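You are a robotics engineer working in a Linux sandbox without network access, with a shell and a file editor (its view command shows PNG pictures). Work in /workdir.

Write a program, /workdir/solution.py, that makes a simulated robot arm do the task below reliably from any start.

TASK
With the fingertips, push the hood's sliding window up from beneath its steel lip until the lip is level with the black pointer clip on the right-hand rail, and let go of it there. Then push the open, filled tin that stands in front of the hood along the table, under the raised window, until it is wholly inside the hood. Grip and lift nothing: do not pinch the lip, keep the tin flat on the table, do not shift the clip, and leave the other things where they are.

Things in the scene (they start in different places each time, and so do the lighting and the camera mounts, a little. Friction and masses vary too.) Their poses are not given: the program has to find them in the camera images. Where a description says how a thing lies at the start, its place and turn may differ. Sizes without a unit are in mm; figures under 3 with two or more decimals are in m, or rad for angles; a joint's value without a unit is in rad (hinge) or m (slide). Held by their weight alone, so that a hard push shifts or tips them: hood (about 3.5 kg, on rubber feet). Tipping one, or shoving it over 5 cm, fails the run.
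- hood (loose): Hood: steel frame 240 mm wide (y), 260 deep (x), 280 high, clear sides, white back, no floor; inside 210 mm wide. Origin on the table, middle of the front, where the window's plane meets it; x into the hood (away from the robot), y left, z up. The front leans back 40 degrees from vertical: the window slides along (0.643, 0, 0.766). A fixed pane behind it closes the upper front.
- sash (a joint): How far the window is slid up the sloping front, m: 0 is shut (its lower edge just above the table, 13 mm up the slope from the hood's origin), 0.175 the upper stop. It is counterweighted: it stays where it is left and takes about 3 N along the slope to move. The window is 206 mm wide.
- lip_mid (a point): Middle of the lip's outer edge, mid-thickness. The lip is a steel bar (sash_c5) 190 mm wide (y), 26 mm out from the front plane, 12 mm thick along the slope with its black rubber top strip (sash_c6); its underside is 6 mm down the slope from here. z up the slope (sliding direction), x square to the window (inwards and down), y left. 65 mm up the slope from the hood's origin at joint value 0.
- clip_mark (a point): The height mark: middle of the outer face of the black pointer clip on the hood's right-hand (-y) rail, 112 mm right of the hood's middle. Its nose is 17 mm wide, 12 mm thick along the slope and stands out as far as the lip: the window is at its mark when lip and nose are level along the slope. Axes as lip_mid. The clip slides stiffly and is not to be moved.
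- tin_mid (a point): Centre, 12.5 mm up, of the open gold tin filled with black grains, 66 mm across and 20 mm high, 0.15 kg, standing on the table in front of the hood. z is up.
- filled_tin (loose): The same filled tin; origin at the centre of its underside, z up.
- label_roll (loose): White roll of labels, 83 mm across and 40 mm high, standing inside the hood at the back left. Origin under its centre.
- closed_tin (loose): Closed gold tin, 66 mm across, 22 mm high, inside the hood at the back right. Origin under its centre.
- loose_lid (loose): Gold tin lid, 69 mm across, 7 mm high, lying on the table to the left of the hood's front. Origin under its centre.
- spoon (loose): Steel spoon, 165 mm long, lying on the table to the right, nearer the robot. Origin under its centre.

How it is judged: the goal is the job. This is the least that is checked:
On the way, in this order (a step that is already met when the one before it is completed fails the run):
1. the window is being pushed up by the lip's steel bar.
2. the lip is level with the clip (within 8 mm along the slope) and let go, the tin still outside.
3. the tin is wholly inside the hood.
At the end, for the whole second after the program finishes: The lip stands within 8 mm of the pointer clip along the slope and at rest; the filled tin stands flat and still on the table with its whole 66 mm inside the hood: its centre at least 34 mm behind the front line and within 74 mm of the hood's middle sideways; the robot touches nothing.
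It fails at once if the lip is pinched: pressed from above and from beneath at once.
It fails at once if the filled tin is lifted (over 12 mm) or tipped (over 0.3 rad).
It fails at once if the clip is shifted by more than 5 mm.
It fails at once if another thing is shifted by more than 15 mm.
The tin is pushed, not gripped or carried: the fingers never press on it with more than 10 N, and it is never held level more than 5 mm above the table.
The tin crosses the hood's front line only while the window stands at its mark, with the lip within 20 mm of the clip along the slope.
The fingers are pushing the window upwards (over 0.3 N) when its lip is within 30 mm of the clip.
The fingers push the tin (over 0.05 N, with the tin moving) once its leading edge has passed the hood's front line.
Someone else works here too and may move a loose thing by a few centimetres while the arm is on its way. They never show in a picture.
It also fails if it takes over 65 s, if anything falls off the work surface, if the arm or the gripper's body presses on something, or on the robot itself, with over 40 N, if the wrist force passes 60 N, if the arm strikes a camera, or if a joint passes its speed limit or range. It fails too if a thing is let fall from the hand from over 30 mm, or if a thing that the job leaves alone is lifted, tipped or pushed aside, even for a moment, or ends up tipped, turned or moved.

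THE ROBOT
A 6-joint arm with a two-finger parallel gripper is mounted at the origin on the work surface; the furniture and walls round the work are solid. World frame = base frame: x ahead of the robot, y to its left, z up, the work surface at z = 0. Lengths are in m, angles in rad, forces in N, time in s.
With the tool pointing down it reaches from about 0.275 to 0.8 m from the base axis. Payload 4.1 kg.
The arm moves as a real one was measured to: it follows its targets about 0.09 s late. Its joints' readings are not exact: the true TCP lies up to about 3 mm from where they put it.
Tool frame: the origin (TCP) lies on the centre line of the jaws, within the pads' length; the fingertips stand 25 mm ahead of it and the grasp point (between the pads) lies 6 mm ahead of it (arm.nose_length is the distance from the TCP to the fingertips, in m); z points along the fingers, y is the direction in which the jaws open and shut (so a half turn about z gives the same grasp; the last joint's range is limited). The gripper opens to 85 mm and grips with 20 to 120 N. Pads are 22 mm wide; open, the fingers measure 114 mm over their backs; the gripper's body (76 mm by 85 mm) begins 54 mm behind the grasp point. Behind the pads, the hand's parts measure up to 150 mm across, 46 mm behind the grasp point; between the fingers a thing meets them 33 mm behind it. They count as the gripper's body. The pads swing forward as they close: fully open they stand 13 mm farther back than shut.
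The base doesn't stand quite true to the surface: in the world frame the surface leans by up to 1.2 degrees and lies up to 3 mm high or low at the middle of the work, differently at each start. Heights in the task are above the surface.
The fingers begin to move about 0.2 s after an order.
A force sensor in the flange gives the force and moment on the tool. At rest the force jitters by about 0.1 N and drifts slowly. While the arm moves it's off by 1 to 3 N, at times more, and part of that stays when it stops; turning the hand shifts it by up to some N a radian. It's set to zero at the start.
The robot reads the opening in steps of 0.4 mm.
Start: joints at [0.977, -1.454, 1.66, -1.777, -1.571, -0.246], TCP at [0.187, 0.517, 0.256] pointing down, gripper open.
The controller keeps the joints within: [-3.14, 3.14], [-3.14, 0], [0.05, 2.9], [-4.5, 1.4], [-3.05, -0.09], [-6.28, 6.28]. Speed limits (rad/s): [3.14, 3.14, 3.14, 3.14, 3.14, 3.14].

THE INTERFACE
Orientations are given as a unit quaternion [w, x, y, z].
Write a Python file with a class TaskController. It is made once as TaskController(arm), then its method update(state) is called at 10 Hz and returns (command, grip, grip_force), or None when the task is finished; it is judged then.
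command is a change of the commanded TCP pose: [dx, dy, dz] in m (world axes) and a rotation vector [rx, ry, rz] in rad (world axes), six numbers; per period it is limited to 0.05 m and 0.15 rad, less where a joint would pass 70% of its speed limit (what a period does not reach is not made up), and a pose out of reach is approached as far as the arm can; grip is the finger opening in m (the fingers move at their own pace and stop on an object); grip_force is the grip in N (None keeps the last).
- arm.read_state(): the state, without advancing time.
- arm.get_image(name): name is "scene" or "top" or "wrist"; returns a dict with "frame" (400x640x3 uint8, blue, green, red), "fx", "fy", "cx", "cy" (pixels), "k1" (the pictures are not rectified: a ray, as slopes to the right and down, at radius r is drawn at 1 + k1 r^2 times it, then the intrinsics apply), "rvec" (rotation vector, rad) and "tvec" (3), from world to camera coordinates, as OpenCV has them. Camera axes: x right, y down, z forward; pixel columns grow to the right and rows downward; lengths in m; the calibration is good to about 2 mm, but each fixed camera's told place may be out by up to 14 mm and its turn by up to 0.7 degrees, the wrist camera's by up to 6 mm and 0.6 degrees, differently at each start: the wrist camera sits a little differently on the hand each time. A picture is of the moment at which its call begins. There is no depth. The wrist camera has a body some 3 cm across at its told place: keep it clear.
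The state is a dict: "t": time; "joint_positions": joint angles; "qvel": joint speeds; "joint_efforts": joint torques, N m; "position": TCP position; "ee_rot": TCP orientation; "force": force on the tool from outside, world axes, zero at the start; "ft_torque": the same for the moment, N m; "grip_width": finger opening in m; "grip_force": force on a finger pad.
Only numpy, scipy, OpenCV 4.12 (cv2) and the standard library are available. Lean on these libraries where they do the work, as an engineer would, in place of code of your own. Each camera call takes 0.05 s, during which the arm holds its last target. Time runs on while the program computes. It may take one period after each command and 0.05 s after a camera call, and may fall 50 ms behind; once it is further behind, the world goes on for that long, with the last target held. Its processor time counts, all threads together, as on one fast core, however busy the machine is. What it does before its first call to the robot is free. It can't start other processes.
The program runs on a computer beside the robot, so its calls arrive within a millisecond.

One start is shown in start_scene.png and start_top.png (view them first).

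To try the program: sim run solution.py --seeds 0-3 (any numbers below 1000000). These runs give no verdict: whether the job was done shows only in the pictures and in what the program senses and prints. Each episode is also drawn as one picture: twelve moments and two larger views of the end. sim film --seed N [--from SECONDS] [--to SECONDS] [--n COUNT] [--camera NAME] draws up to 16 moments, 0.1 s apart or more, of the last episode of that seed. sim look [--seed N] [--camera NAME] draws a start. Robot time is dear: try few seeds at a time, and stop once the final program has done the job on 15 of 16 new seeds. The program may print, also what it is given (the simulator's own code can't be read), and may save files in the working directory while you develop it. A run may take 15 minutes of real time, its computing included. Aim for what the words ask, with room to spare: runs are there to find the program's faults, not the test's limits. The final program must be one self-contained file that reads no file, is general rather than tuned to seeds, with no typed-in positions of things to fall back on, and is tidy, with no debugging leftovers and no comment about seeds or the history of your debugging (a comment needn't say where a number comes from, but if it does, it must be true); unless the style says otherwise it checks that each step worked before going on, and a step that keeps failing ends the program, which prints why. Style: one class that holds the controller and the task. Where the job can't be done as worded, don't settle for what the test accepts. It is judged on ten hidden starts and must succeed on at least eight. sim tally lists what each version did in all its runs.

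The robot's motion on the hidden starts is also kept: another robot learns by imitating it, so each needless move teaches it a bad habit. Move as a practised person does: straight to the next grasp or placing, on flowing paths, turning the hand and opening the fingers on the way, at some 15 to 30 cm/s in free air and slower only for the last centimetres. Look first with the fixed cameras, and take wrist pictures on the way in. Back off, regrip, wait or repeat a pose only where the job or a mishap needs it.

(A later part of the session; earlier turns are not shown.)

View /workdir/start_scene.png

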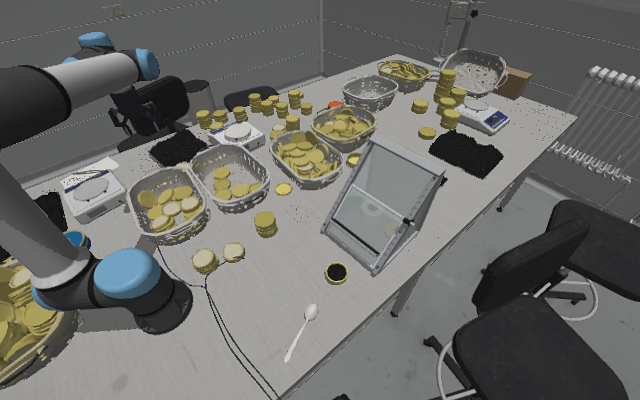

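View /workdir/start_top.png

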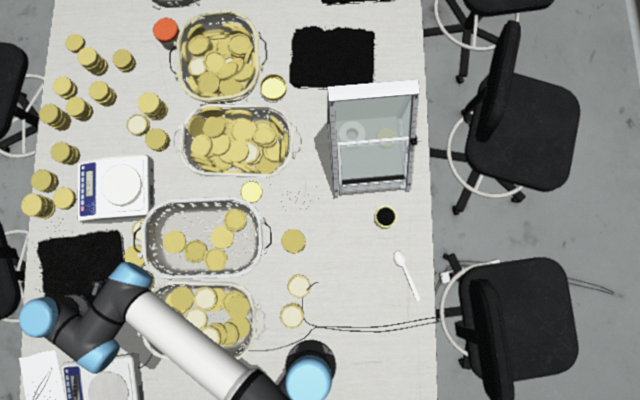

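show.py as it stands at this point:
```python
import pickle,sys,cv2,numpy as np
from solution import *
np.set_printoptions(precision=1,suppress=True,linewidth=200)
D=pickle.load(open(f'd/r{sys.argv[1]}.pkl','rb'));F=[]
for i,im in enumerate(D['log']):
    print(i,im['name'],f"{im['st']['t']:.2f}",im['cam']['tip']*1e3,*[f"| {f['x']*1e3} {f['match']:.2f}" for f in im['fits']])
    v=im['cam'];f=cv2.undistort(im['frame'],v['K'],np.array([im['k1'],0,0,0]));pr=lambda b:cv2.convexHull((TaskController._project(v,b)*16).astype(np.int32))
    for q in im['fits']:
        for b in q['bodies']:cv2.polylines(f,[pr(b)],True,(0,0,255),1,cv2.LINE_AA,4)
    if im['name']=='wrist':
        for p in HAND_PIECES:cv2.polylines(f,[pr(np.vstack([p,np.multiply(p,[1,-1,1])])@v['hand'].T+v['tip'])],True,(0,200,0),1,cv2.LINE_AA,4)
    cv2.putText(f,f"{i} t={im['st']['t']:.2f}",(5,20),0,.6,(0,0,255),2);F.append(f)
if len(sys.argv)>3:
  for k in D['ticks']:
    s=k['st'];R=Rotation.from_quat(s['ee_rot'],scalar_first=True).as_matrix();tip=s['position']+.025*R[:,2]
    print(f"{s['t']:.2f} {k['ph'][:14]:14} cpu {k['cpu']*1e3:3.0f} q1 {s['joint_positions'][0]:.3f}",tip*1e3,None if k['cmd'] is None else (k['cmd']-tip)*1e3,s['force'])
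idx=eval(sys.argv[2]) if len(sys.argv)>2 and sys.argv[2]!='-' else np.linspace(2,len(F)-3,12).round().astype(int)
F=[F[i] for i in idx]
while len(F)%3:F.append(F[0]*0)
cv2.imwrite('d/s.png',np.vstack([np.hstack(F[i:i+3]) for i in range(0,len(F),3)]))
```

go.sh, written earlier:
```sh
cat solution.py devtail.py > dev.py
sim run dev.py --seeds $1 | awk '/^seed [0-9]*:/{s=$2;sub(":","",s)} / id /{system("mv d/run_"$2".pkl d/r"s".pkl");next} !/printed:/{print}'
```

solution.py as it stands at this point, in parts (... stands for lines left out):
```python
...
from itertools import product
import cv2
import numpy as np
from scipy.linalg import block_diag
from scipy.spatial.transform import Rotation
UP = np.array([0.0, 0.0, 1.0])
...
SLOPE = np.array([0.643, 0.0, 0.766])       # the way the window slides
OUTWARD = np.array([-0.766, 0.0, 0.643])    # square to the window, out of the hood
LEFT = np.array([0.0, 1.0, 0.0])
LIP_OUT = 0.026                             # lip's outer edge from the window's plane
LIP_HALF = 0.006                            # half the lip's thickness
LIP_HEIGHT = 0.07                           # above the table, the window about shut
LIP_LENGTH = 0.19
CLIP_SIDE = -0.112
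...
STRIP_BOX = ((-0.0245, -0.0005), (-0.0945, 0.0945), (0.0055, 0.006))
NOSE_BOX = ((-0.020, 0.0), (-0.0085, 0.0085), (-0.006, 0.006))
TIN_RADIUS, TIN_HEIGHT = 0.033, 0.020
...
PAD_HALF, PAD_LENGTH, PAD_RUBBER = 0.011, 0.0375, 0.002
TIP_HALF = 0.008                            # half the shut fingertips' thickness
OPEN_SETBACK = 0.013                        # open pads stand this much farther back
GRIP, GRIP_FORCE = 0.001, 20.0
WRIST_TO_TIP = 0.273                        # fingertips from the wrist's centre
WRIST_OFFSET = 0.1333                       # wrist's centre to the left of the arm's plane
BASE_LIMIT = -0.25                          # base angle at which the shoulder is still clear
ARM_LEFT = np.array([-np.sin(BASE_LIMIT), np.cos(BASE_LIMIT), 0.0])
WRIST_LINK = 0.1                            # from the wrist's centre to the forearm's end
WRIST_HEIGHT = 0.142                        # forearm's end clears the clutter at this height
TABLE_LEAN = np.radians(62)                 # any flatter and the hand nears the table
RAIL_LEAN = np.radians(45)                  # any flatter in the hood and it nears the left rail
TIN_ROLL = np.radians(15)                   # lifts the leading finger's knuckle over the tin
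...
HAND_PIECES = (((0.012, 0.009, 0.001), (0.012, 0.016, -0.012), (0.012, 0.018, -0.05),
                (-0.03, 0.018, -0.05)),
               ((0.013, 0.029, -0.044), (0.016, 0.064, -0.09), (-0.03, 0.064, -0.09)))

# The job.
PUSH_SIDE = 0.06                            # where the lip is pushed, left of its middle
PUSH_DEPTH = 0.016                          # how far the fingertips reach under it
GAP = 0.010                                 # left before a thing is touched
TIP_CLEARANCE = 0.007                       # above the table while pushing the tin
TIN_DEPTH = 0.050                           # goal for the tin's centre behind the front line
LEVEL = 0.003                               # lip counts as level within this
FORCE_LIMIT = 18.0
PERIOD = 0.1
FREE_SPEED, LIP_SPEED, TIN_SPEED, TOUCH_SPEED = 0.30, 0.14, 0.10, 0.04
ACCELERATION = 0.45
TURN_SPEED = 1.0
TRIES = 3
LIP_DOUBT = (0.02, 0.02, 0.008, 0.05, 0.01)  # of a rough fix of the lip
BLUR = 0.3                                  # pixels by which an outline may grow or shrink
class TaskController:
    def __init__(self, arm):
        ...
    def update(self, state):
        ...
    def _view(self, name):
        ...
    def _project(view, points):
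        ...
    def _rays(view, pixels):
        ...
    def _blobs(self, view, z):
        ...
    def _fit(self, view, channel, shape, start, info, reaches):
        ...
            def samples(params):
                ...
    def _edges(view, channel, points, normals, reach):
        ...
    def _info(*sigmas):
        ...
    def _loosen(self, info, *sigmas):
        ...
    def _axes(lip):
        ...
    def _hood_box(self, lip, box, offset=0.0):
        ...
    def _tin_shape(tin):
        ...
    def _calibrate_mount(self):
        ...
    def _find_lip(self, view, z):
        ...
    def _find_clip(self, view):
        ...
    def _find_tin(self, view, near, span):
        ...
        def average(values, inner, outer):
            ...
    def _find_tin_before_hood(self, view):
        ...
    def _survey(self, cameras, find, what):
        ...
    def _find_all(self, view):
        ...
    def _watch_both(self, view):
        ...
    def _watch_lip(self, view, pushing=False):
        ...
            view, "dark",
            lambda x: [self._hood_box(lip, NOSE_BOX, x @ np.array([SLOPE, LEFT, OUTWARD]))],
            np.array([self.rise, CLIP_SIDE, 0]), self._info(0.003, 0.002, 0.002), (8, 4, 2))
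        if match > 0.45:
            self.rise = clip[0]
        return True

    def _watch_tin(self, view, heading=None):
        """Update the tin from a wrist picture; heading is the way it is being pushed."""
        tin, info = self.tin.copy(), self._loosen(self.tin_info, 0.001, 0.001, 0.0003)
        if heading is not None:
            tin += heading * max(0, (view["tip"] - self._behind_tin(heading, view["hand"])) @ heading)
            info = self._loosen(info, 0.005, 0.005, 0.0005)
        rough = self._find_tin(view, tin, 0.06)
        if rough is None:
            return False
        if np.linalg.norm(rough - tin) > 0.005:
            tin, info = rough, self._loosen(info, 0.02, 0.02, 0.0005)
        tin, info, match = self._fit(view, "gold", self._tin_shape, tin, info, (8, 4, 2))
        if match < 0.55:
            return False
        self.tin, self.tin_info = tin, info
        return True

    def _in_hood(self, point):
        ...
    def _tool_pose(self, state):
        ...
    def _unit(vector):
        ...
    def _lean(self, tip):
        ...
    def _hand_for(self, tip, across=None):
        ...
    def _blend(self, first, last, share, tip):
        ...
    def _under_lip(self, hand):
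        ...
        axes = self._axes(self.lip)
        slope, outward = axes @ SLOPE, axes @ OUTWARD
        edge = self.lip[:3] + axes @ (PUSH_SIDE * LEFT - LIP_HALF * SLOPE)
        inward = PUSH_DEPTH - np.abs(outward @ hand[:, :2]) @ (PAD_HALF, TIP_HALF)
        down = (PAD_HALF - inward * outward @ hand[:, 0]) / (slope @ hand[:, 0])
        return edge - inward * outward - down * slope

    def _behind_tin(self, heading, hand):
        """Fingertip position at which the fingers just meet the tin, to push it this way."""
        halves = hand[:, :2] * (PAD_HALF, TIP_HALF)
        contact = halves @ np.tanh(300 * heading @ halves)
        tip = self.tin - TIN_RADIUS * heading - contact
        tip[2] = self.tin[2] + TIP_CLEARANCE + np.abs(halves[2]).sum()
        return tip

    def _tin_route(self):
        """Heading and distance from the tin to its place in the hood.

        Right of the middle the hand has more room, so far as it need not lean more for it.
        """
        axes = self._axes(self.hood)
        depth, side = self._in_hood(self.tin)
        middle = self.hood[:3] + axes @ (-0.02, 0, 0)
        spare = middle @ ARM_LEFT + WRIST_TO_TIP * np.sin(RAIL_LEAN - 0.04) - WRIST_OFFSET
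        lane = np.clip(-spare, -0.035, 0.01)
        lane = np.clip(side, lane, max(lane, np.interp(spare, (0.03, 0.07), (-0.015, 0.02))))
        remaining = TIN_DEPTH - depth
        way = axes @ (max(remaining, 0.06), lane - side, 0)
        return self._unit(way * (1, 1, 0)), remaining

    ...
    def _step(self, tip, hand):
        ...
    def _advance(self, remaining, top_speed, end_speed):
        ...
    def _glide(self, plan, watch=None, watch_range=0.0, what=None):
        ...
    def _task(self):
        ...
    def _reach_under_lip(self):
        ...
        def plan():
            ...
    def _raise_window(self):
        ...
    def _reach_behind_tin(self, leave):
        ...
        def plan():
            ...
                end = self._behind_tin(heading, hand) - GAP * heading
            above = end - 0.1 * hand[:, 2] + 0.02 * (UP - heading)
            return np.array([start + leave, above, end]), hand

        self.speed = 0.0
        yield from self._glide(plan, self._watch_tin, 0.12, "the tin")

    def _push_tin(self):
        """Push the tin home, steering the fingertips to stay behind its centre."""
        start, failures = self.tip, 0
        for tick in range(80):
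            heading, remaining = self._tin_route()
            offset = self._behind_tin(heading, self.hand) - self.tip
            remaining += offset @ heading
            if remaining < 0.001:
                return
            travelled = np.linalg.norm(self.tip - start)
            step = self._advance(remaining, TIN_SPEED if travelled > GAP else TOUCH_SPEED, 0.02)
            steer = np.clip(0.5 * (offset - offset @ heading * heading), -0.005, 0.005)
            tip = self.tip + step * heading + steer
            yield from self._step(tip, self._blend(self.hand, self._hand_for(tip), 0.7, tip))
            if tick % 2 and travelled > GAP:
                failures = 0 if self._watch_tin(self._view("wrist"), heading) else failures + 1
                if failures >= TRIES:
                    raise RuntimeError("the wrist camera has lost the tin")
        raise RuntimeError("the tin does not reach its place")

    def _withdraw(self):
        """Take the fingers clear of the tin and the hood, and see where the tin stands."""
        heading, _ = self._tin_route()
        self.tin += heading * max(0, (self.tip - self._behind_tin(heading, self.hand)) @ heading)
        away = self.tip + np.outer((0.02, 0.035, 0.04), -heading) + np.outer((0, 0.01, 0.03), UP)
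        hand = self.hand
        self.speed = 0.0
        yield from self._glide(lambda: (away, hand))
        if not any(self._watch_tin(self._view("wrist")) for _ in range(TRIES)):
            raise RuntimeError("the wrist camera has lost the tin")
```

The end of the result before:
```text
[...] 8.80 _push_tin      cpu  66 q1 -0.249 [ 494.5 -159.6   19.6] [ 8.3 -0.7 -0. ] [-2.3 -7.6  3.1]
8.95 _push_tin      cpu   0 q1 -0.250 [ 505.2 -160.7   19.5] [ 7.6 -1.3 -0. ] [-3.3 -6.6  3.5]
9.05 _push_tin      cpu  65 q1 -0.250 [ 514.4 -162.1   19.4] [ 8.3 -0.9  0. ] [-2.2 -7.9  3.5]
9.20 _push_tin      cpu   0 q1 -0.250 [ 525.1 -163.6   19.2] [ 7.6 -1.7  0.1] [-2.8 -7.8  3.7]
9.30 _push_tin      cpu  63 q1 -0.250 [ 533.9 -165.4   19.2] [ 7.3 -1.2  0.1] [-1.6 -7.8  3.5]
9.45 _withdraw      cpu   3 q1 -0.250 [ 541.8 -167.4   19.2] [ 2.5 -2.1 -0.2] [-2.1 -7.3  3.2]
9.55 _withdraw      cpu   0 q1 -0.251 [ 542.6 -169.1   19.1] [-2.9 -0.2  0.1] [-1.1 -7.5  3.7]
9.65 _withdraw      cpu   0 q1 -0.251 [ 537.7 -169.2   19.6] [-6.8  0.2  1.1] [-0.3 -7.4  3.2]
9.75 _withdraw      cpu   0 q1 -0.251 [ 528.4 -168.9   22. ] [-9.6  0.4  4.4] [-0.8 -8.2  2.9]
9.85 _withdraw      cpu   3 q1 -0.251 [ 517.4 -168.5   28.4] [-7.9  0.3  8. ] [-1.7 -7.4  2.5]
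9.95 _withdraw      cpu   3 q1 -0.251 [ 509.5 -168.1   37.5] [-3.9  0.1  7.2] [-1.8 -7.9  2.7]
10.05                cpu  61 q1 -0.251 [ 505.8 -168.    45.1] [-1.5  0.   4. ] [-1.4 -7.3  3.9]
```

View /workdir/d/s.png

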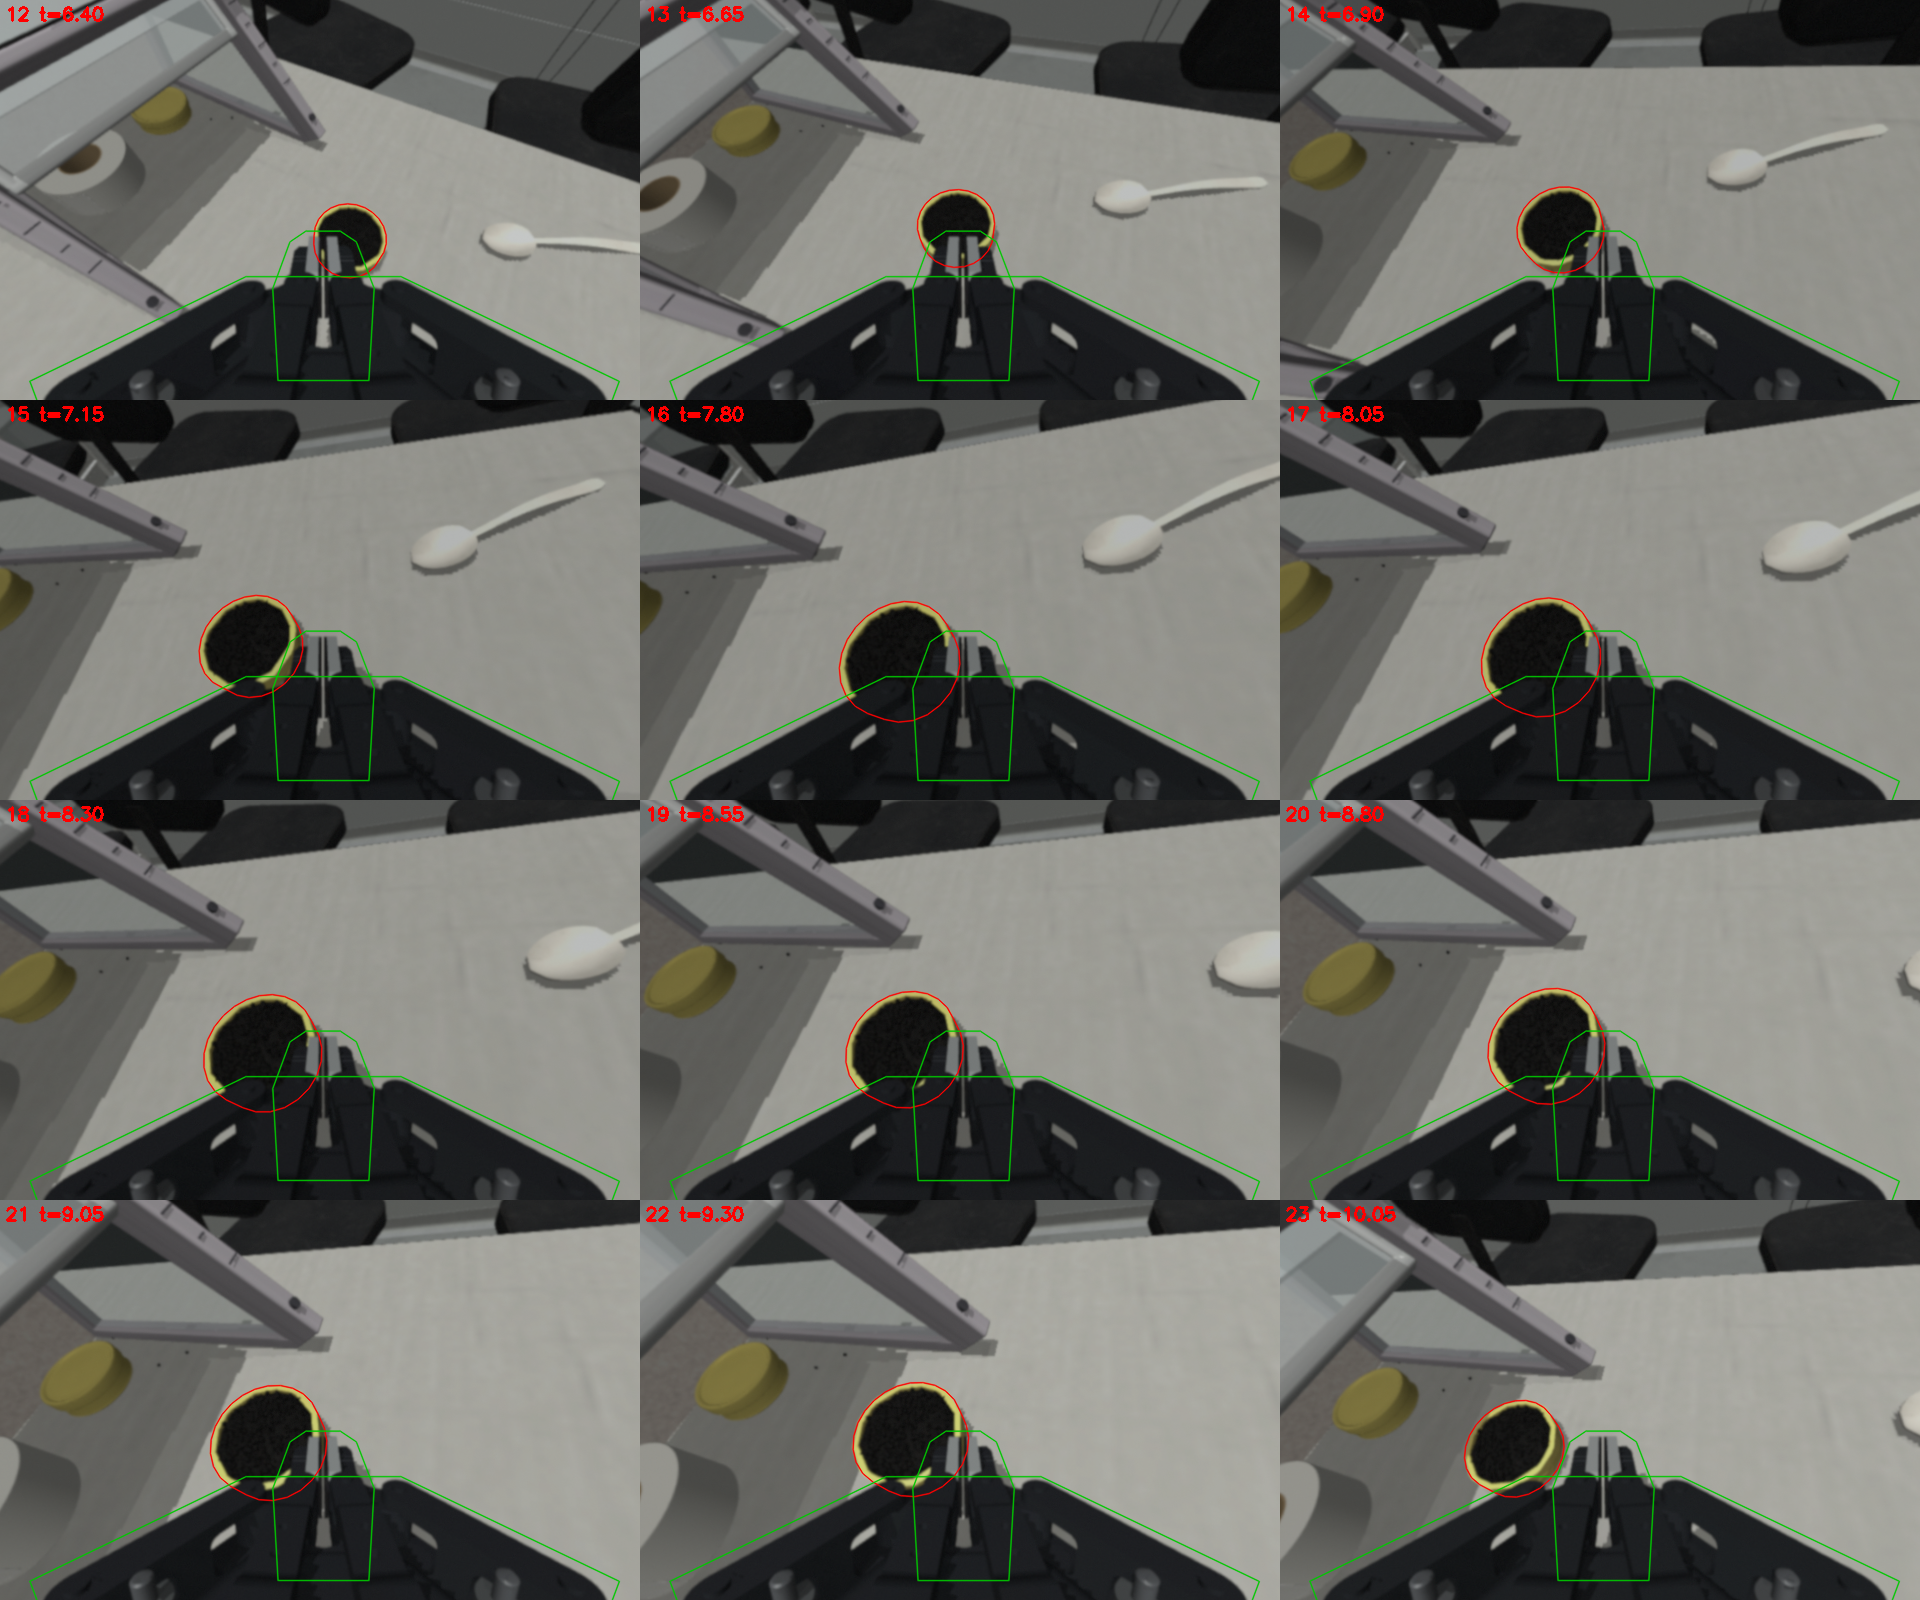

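```bash
cd /workdir; python3 - <<'E'
import pickle,cv2,numpy as np
from solution import *
D=pickle.load(open('d/r6.pkl','rb'))['log'];F=[]
for i in(2,13,14,15,19,23):
    im=D[i];v=im['cam'];f=cv2.undistort(im['frame'],v['K'],np.array([im['k1'],0,0,0]));b=im['fits'][0]['bodies'][0];u=TaskController._project(v,b);o=u.mean(0)-(70,65);k=4.5
    g=cv2.warpAffine(f,np.array([[k,0,-o[0]*k],[0,k,-o[1]*k]]),(630,585),flags=cv2.INTER_CUBIC);g=(255*(g/255)**.7).astype(np.uint8)
    cv2.polylines(g,[((u[:24]-o)*k).astype(np.int32),((u[24:]-o)*k).astype(np.int32)],True,(0,0,255));F.append(g)
cv2.imwrite('d/s.png',np.vstack([np.hstack(F[:3]),np.hstack(F[3:])]))
E
```

View /workdir/d/s.png

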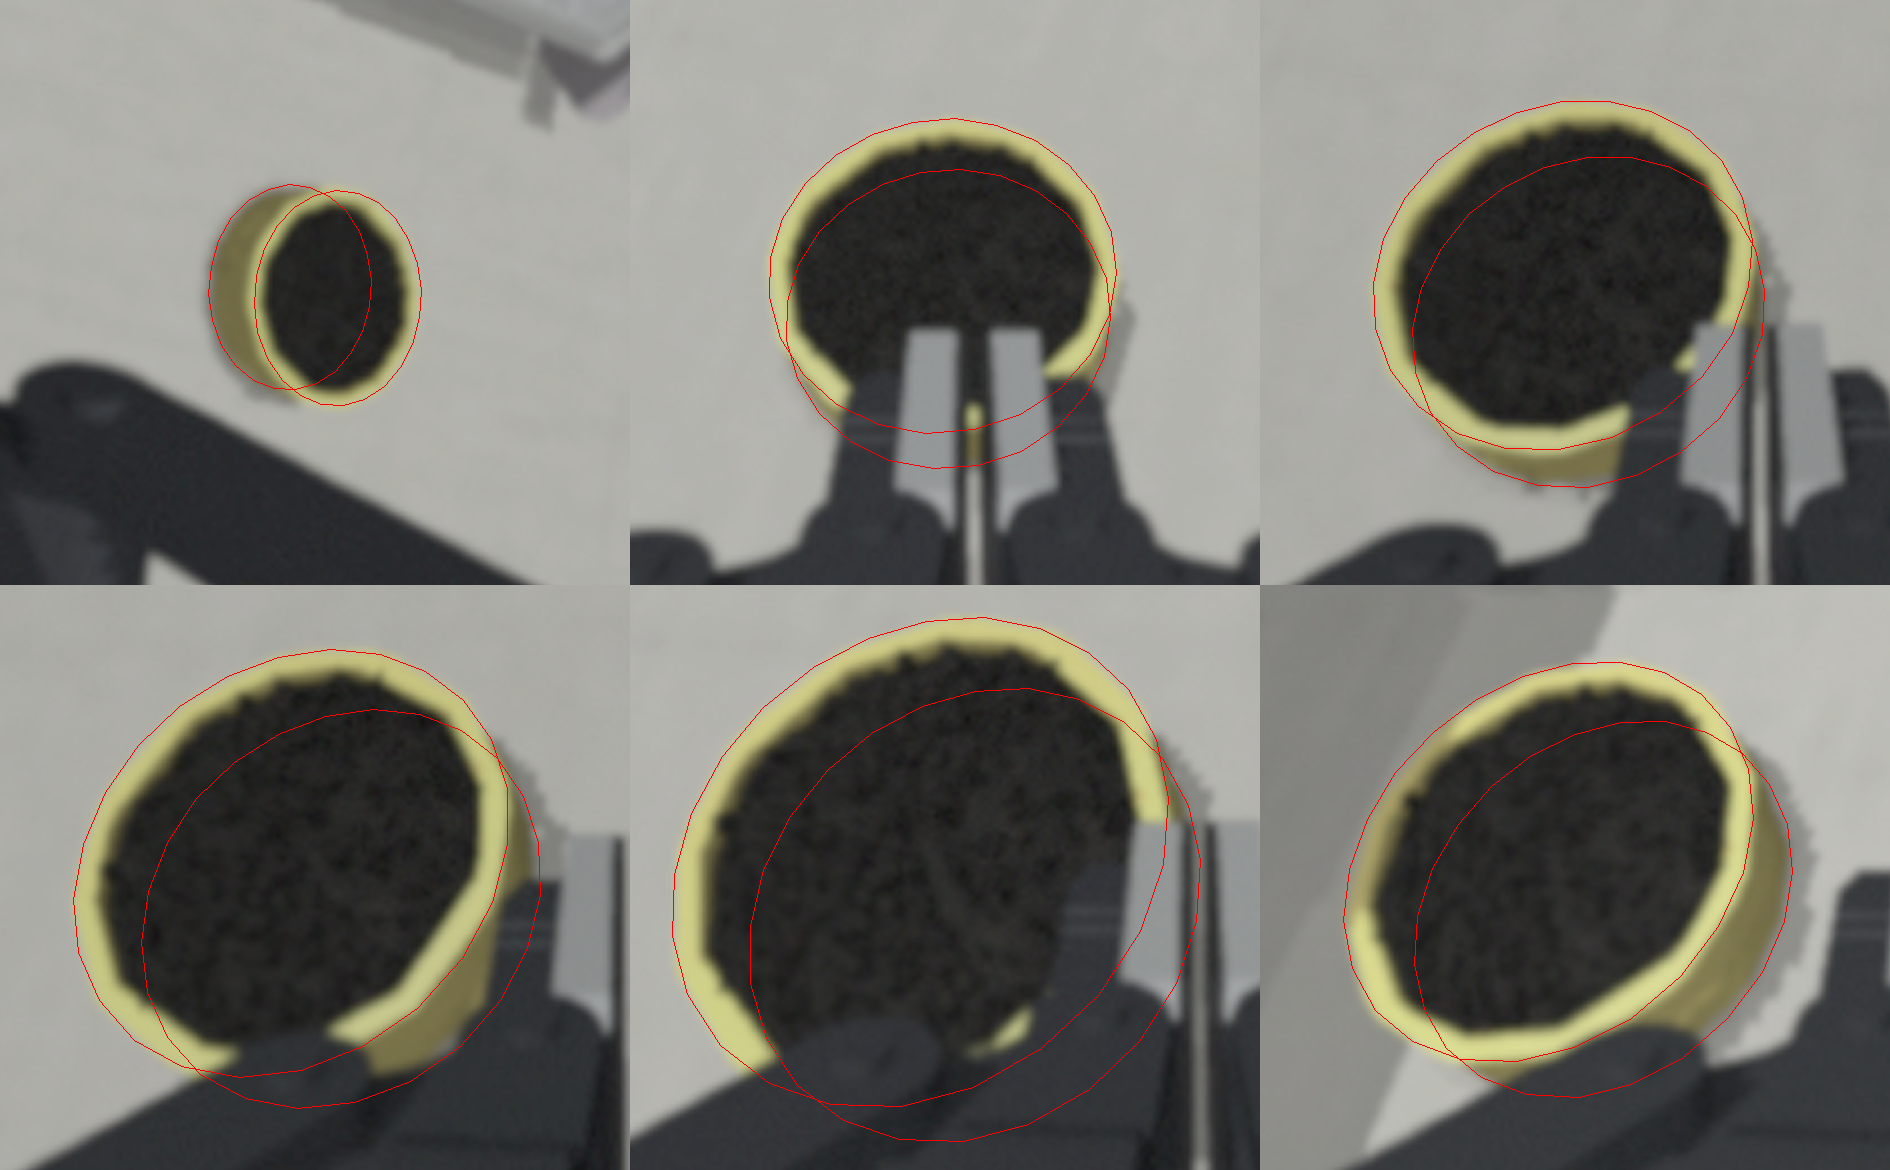

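```bash
cd /workdir; cat > pen.py <<'E'
import pickle,sys,numpy as np
np.set_printoptions(precision=1,suppress=True,linewidth=200)
D=pickle.load(open(f'd/r{sys.argv[1]}.pkl','rb'));T={round(k['st']['t'],2):k['ph'] for k in D['ticks']}
g=np.array(np.meshgrid(np.linspace(-.011,.011,23),[-.0085,.0085],np.linspace(-.037,0,38))).reshape(3,-1).T
for im in D['log']:
    if im['name']!='wrist' or T.get(round(im['st']['t'],2))!='_push_tin' or not im['fits']:continue
    v=im['cam'];P=g@v['hand'].T+v['tip']-im['fits'][0]['x'];s=''
    for h in(.02,.016,.012):
        m=P[:,2]<h;d=np.linalg.norm(P[:,:2],axis=1)+9*~m;s+=f' | {d.min()*1e3:.1f} {g[d.argmin()]*1e3} {np.degrees(np.arctan2(*-P[d.argmin(),1::-1])):.0f}deg'
    print(im['fits'][0]['x']*1e3,round(P[:,2].min()*1e3,1),s)
print(v['hand'].round(2)*100)
E
python3 pen.py 6
```

```text
[ 454.1 -153.9    3.6] 7.2  | 29.0 [-7.  -8.5  0. ] -9deg | 29.0 [-7.  -8.5  0. ] -9deg | 29.0 [-9.  -8.5  0. ] -11deg
[ 472.1 -155.2    3.4] 7.1  | 29.2 [-3.  -8.5  0. ] -5deg | 29.2 [-4.  -8.5  0. ] -7deg | 29.5 [-9.  -8.5  0. ] -13deg
[ 491.7 -157.1    3. ] 7.2  | 29.0 [ 1.  -8.5  0. ] -3deg | 29.2 [-4.  -8.5  0. ] -9deg | 29.9 [-10.   -8.5   0. ] -17deg
[ 511.3 -159.6    2.9] 7.2  | 28.7 [ 1.  -8.5  0. ] -6deg | 29.2 [-4.  -8.5  0. ] -12deg | 30.2 [-10.   -8.5   0. ] -20deg
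[ 530.6 -162.8    2.8] 7.1  | 28.2 [ 2.  -8.5  0. ] -7deg | 29.0 [-4.  -8.5  0. ] -15deg | 30.1 [-9.  -8.5  0. ] -22deg
[ 549.8 -166.8    2.7] 7.0  | 27.8 [ 2.  -8.5  0. ] -11deg | 28.9 [-4.  -8.5  0. ] -19deg | 30.2 [-9.  -8.5  0. ] -25deg
[ 568.8 -172.1    2.3] 7.3  | 27.9 [ 1.  -8.5  0. ] -17deg | 29.2 [-4.  -8.5  0. ] -23deg | 31.1 [-10.   -8.5   0. ] -30deg
[[  2. -95.  30.]
 [-69. -23. -69.]
 [ 72. -19. -66.]]
```

```bash
cd /workdir; python3 - <<'E'
s=open('solution.py').read()
def rep(a,b):
    global s
    assert s.count(a)==1,(s.count(a),a); s=s.replace(a,b)
def between(a,b,new):
    global s
    i=s.index(a);j=s.index(b,i);s=s[:i]+new+s[j:]
between("    def _watch_tin(","        rough = self._find_tin(view, tin",'''    def _watch_tin(self, view):
        """Update the tin from a wrist picture."""
        tin, info = self.tin, self._loosen(self.tin_info, 0.002, 0.002, 0.0005)
''')
between("    def _behind_tin","    def _tin_route",'''    def _behind_tin(self, heading, hand):
        """Fingertip position at which the fingers just meet the tin, to push it this way."""
        tip = self.tin - TIN_RADIUS * heading - hand @ TIN_CONTACT
        tip[2] = self.tin[2] + TIP_CLEARANCE + np.abs(hand[2, :2]) @ (PAD_HALF, TIP_HALF)
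        return tip

    def _predict_tin(self, tip, hand, move):
        """Let the tin give way to the fingertips as they move on from `tip`."""
        spoke = (self.tin - tip - hand @ TIN_CONTACT) * (1, 1, 0)
        gap = max(np.linalg.norm(spoke) - TIN_RADIUS, 0)
        self.tin = self.tin + self._unit(spoke) * max(move @ self._unit(spoke) - gap, 0)

''')
rep("TIN_DEPTH = 0.050","TIN_CONTACT = (-0.003, -0.005, 0.0)         # point of the fingertips that pushes it, tool axes\nTIN_DEPTH = 0.051")
between("    def _push_tin","    def _withdraw",'''    def _push_tin(self):
        """Push the tin home, steering the fingertips to stay behind its centre."""
        start, failures = self.tip, 0
        for tick in range(80):
            heading, remaining = self._tin_route()
            if remaining < 0.001:
                return
            touching = (self.tip - start) @ heading > GAP
            offset = self._behind_tin(heading, self.hand) - self.tip
            step = self._advance(remaining + max(offset @ heading, 0),
                                 TIN_SPEED if touching else TOUCH_SPEED, 0.02)
            steer = np.clip(0.5 * (offset - offset @ heading * heading), -0.005, 0.005)
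            tip = self.tip + step * heading + steer
            self._predict_tin(self.tip, self.hand, tip - self.tip)
            yield from self._step(tip, self._blend(self.hand, self._hand_for(tip), 0.7, tip))
            if touching and tick % 2:
                view = self._view("wrist")
                lag = (self.tip - view["tip"]) * (1, 1, 0)
                self.tin = self.tin - lag
                failures = 0 if self._watch_tin(view) else failures + 1
                self._predict_tin(view["tip"], view["hand"], lag)
                if failures >= TRIES:
                    raise RuntimeError("the wrist camera has lost the tin")
        raise RuntimeError("the tin does not reach its place")

''')
rep("        self.tin += heading * max(0, (self.tip - self._behind_tin(heading, self.hand)) @ heading)\n","")
rep("GAP = 0.010 ","GAP = 0.010 ")
open('solution.py','w').write(s)
E
bash go.sh 0-3; for k in 0 2; do python3 pen.py $k; done; python3 show.py 2
```

View /workdir/d/s.png

```text
seed 0: ran (11.6 s)
  peaks (forces smoothed over 0.04 s; joint_speed as a share of its limit): {'wrist_N': 5.48, 'joint_speed': 0.4}
    Done: lip -1.2 mm from the clip, tin 51 mm inside and +11 mm to the left.
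seed 1: ran (10.9 s)
  peaks (forces smoothed over 0.04 s; joint_speed as a share of its limit): {'wrist_N': 4.56, 'joint_speed': 0.34}
    Done: lip -0.4 mm from the clip, tin 55 mm inside and +59 mm to the left.
seed 2: ran (12.05 s)
  peaks (forces smoothed over 0.04 s; joint_speed as a share of its limit): {'wrist_N': 6.71, 'joint_speed': 0.42}
    Done: lip +1.0 mm from the clip, tin 53 mm inside and -36 mm to the left.
seed 3: ran (11.65 s)
  peaks (forces smoothed over 0.04 s; joint_speed as a share of its limit): {'wrist_N': 9.4, 'joint_speed': 0.34}
    Done: lip +0.2 mm from the clip, tin 51 mm inside and -53 mm to the left.
seed 0 drawn, picture: /workdir/pics/film_51_0.png
seed 1 drawn, picture: /workdir/pics/film_51_1.png
seed 2 drawn, picture: /workdir/pics/film_51_2.png
seed 3 drawn, picture: /workdir/pics/film_51_3.png
4 run
[432.6 -98.3   3.4] 7.0  | 29.0 [ 7.  -8.5  0. ] -2deg | 30.2 [ 0.  -8.5  0. ] -13deg | 32.4 [-7.  -8.5  0. ] -23deg
[ 450.1 -101.7    3.2] 6.8  | 28.9 [ 6.  -8.5  0. ] -2deg | 30.1 [ 0.  -8.5  0. ] -11deg | 32.4 [-7.  -8.5  0. ] -21deg
[ 469.5 -105.2    3.1] 6.9  | 28.8 [ 6.  -8.5  0. ] -1deg | 30.2 [-1.  -8.5  0. ] -11deg | 32.2 [-7.  -8.5  0. ] -20deg
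[ 489.3 -108.3    3. ] 7.1  | 28.8 [ 6.  -8.5  0. ] -0deg | 30.2 [-1.  -8.5  0. ] -11deg | 32.6 [-8.  -8.5  0. ] -20deg
[ 509.3 -111.3    2.9] 7.1  | 28.8 [ 6.  -8.5  0. ] 0deg | 30.2 [-1.  -8.5  0. ] -11deg | 32.5 [-8.  -8.5  0. ] -20deg
[ 529.2 -114.3    2.9] 7.1  | 28.9 [ 6.  -8.5  0. ] 1deg | 30.3 [-1.  -8.5  0. ] -10deg | 32.6 [-8.  -8.5  0. ] -19deg
[ 548.4 -117.     2.8] 7.2  | 29.1 [ 6.  -8.5  0. ] 3deg | 30.3 [-1.  -8.5  0. ] -7deg | 32.5 [-8.  -8.5  0. ] -17deg
[[ 14. -95.  28.]
 [-81. -27. -52.]
 [ 57. -15. -80.]]
[ 398.3 -197.2   -2.5] 6.2  | 31.0 [-11.   -8.5 -16. ] -13deg | 31.2 [-11.   -8.5 -12. ] -7deg | 32.8 [-11.   -8.5  -4. ] 5deg
[ 415.8 -194.5   -1.5] 5.4  | 31.4 [-11.   -8.5 -13. ] -12deg | 31.4 [-11.   -8.5 -13. ] -12deg | 32.2 [-11.   -8.5  -5. ] 1deg
[ 434.1 -193.6   -1.3] 5.3  | 31.7 [-11.   -8.5  -5. ] -7deg | 31.7 [-11.   -8.5  -5. ] -7deg | 31.7 [-11.   -8.5  -5. ] -7deg
[ 450.8 -195.8   -1.4] 6.4  | 28.5 [-11.   -8.5   0. ] -7deg | 28.5 [-11.   -8.5   0. ] -7deg | 28.5 [-11.   -8.5   0. ] -7deg
[ 472.4 -199.4   -1.2] 6.6  | 28.1 [-11.   -8.5   0. ] -13deg | 28.1 [-11.   -8.5   0. ] -13deg | 28.1 [-11.   -8.5   0. ] -13deg
[ 496.  -203.4   -1.2] 6.8  | 28.5 [-7.  -8.5  0. ] -18deg | 28.5 [-7.  -8.5  0. ] -18deg | 28.5 [-9.  -8.5  0. ] -20deg
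[[-20. -98.   8.]
 [-61.   6. -79.]
 [ 77. -20. -61.]]
0 top 0.00 [187.4 517.1 231.3]
1 wrist 0.05 [187.4 517.1 231.3] | [ 4.5 -0.8 -1.5] 0.63
2 wrist 2.10 [396.9  83.8 183.9] | [ 386.8 -198.2    0.1] 0.90 | [ 493.8 -181.8   73.6  110.5   -2. ] 0.93 | [ 126.8 -112.3    1.3] 0.38
3 wrist 2.35 [410.4  32.  161.3] | [ 387.1 -205.8   -4.6] 0.50 | [ 493.6 -180.8   73.8  110.2   -1.2] 0.91 | [ 127.2 -112.2    0.6] 0.28
4 wrist 2.60 [423.9 -17.  134.4] | [ 386.1 -206.7   -6.3] 0.71 | [ 493.9 -179.9   74.   110.    -0. ] 0.91 | [ 126.9 -112.1    0.4] 0.30
5 wrist 2.85 [441.8 -62.1 103.1] | [ 386.8 -204.7   -6.9] 0.45 | [ 494.4 -179.5   74.1  110.2    0.5] 0.90 | [ 126.5 -112.1    0.4] 0.33
6 wrist 3.10 [458.  -95.4  73.8] | [ 494.8 -179.3   74.   110.4   -0.1] 0.88 | [ 126.4 -111.8    0.6] 0.44
7 wrist 3.95 [ 487.6 -119.8   62.8] | [ 502.6 -178.5   82.9  113.2   -3.1] 0.94 | [ 114.9 -111.6    0.8] 0.71
8 wrist 4.30 [ 513.7 -117.1   94.1] | [ 528.6 -176.3  113.7  114.1   -5.6] 0.96 | [  74.7 -111.7    0.9] 0.77
9 wrist 4.65 [ 540.5 -114.4  126.4] | [ 555.4 -173.9  145.9  114.6   -7.5] 0.96 | [  32.7 -111.9    0.7] 0.92
10 wrist 5.00 [ 559.9 -112.2  149.8] | [ 574.8 -172.1  169.2  114.9   -9. ] 0.79 | [   1.2 -111.5    0.4] 0.62
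11 scene 5.05 [ 560.7 -112.1  150.8]
12 wrist 6.70 [ 396.4 -149.4   99.2]
13 wrist 6.95 [ 378.7 -159.2   82.4]
14 wrist 7.20 [ 363.4 -170.8   64.5] | [ 387.2 -199.    -2.8] 0.55
15 wrist 7.45 [ 351.5 -183.8   47.1] | [ 387.1 -199.2   -3.1] 0.57
16 wrist 7.70 [ 343.7 -192.    32.8] | [ 386.6 -198.3   -2.2] 0.54
17 wrist 8.45 [ 353.  -204.9   15.1] | [ 398.3 -197.2   -2.5] 0.49
18 wrist 8.70 [ 371.  -201.    15.1] | [ 415.8 -194.5   -1.5] 0.53
19 wrist 8.95 [ 390.5 -196.9   14.9] | [ 434.1 -193.6   -1.3] 0.61
20 wrist 9.20 [ 411.1 -196.2   15.6] | [ 450.8 -195.8   -1.4] 0.67
21 wrist 9.45 [ 433.9 -197.7   15.9] | [ 472.4 -199.4   -1.2] 0.70
22 wrist 9.70 [ 459.2 -198.4   15.8] | [ 496.  -203.4   -1.2] 0.82
23 wrist 9.95 [ 483.1 -199.1   15.8] | [ 517.7 -208.3   -1.1] 0.89
24 wrist 10.60 [ 460.1 -226.8   41.7] | [ 522.8 -212.1   -1.2] 0.64
25 top 10.65 [ 459.5 -227.4   44.1]
26 scene 10.70 [ 459.2 -227.6   45.4]
```

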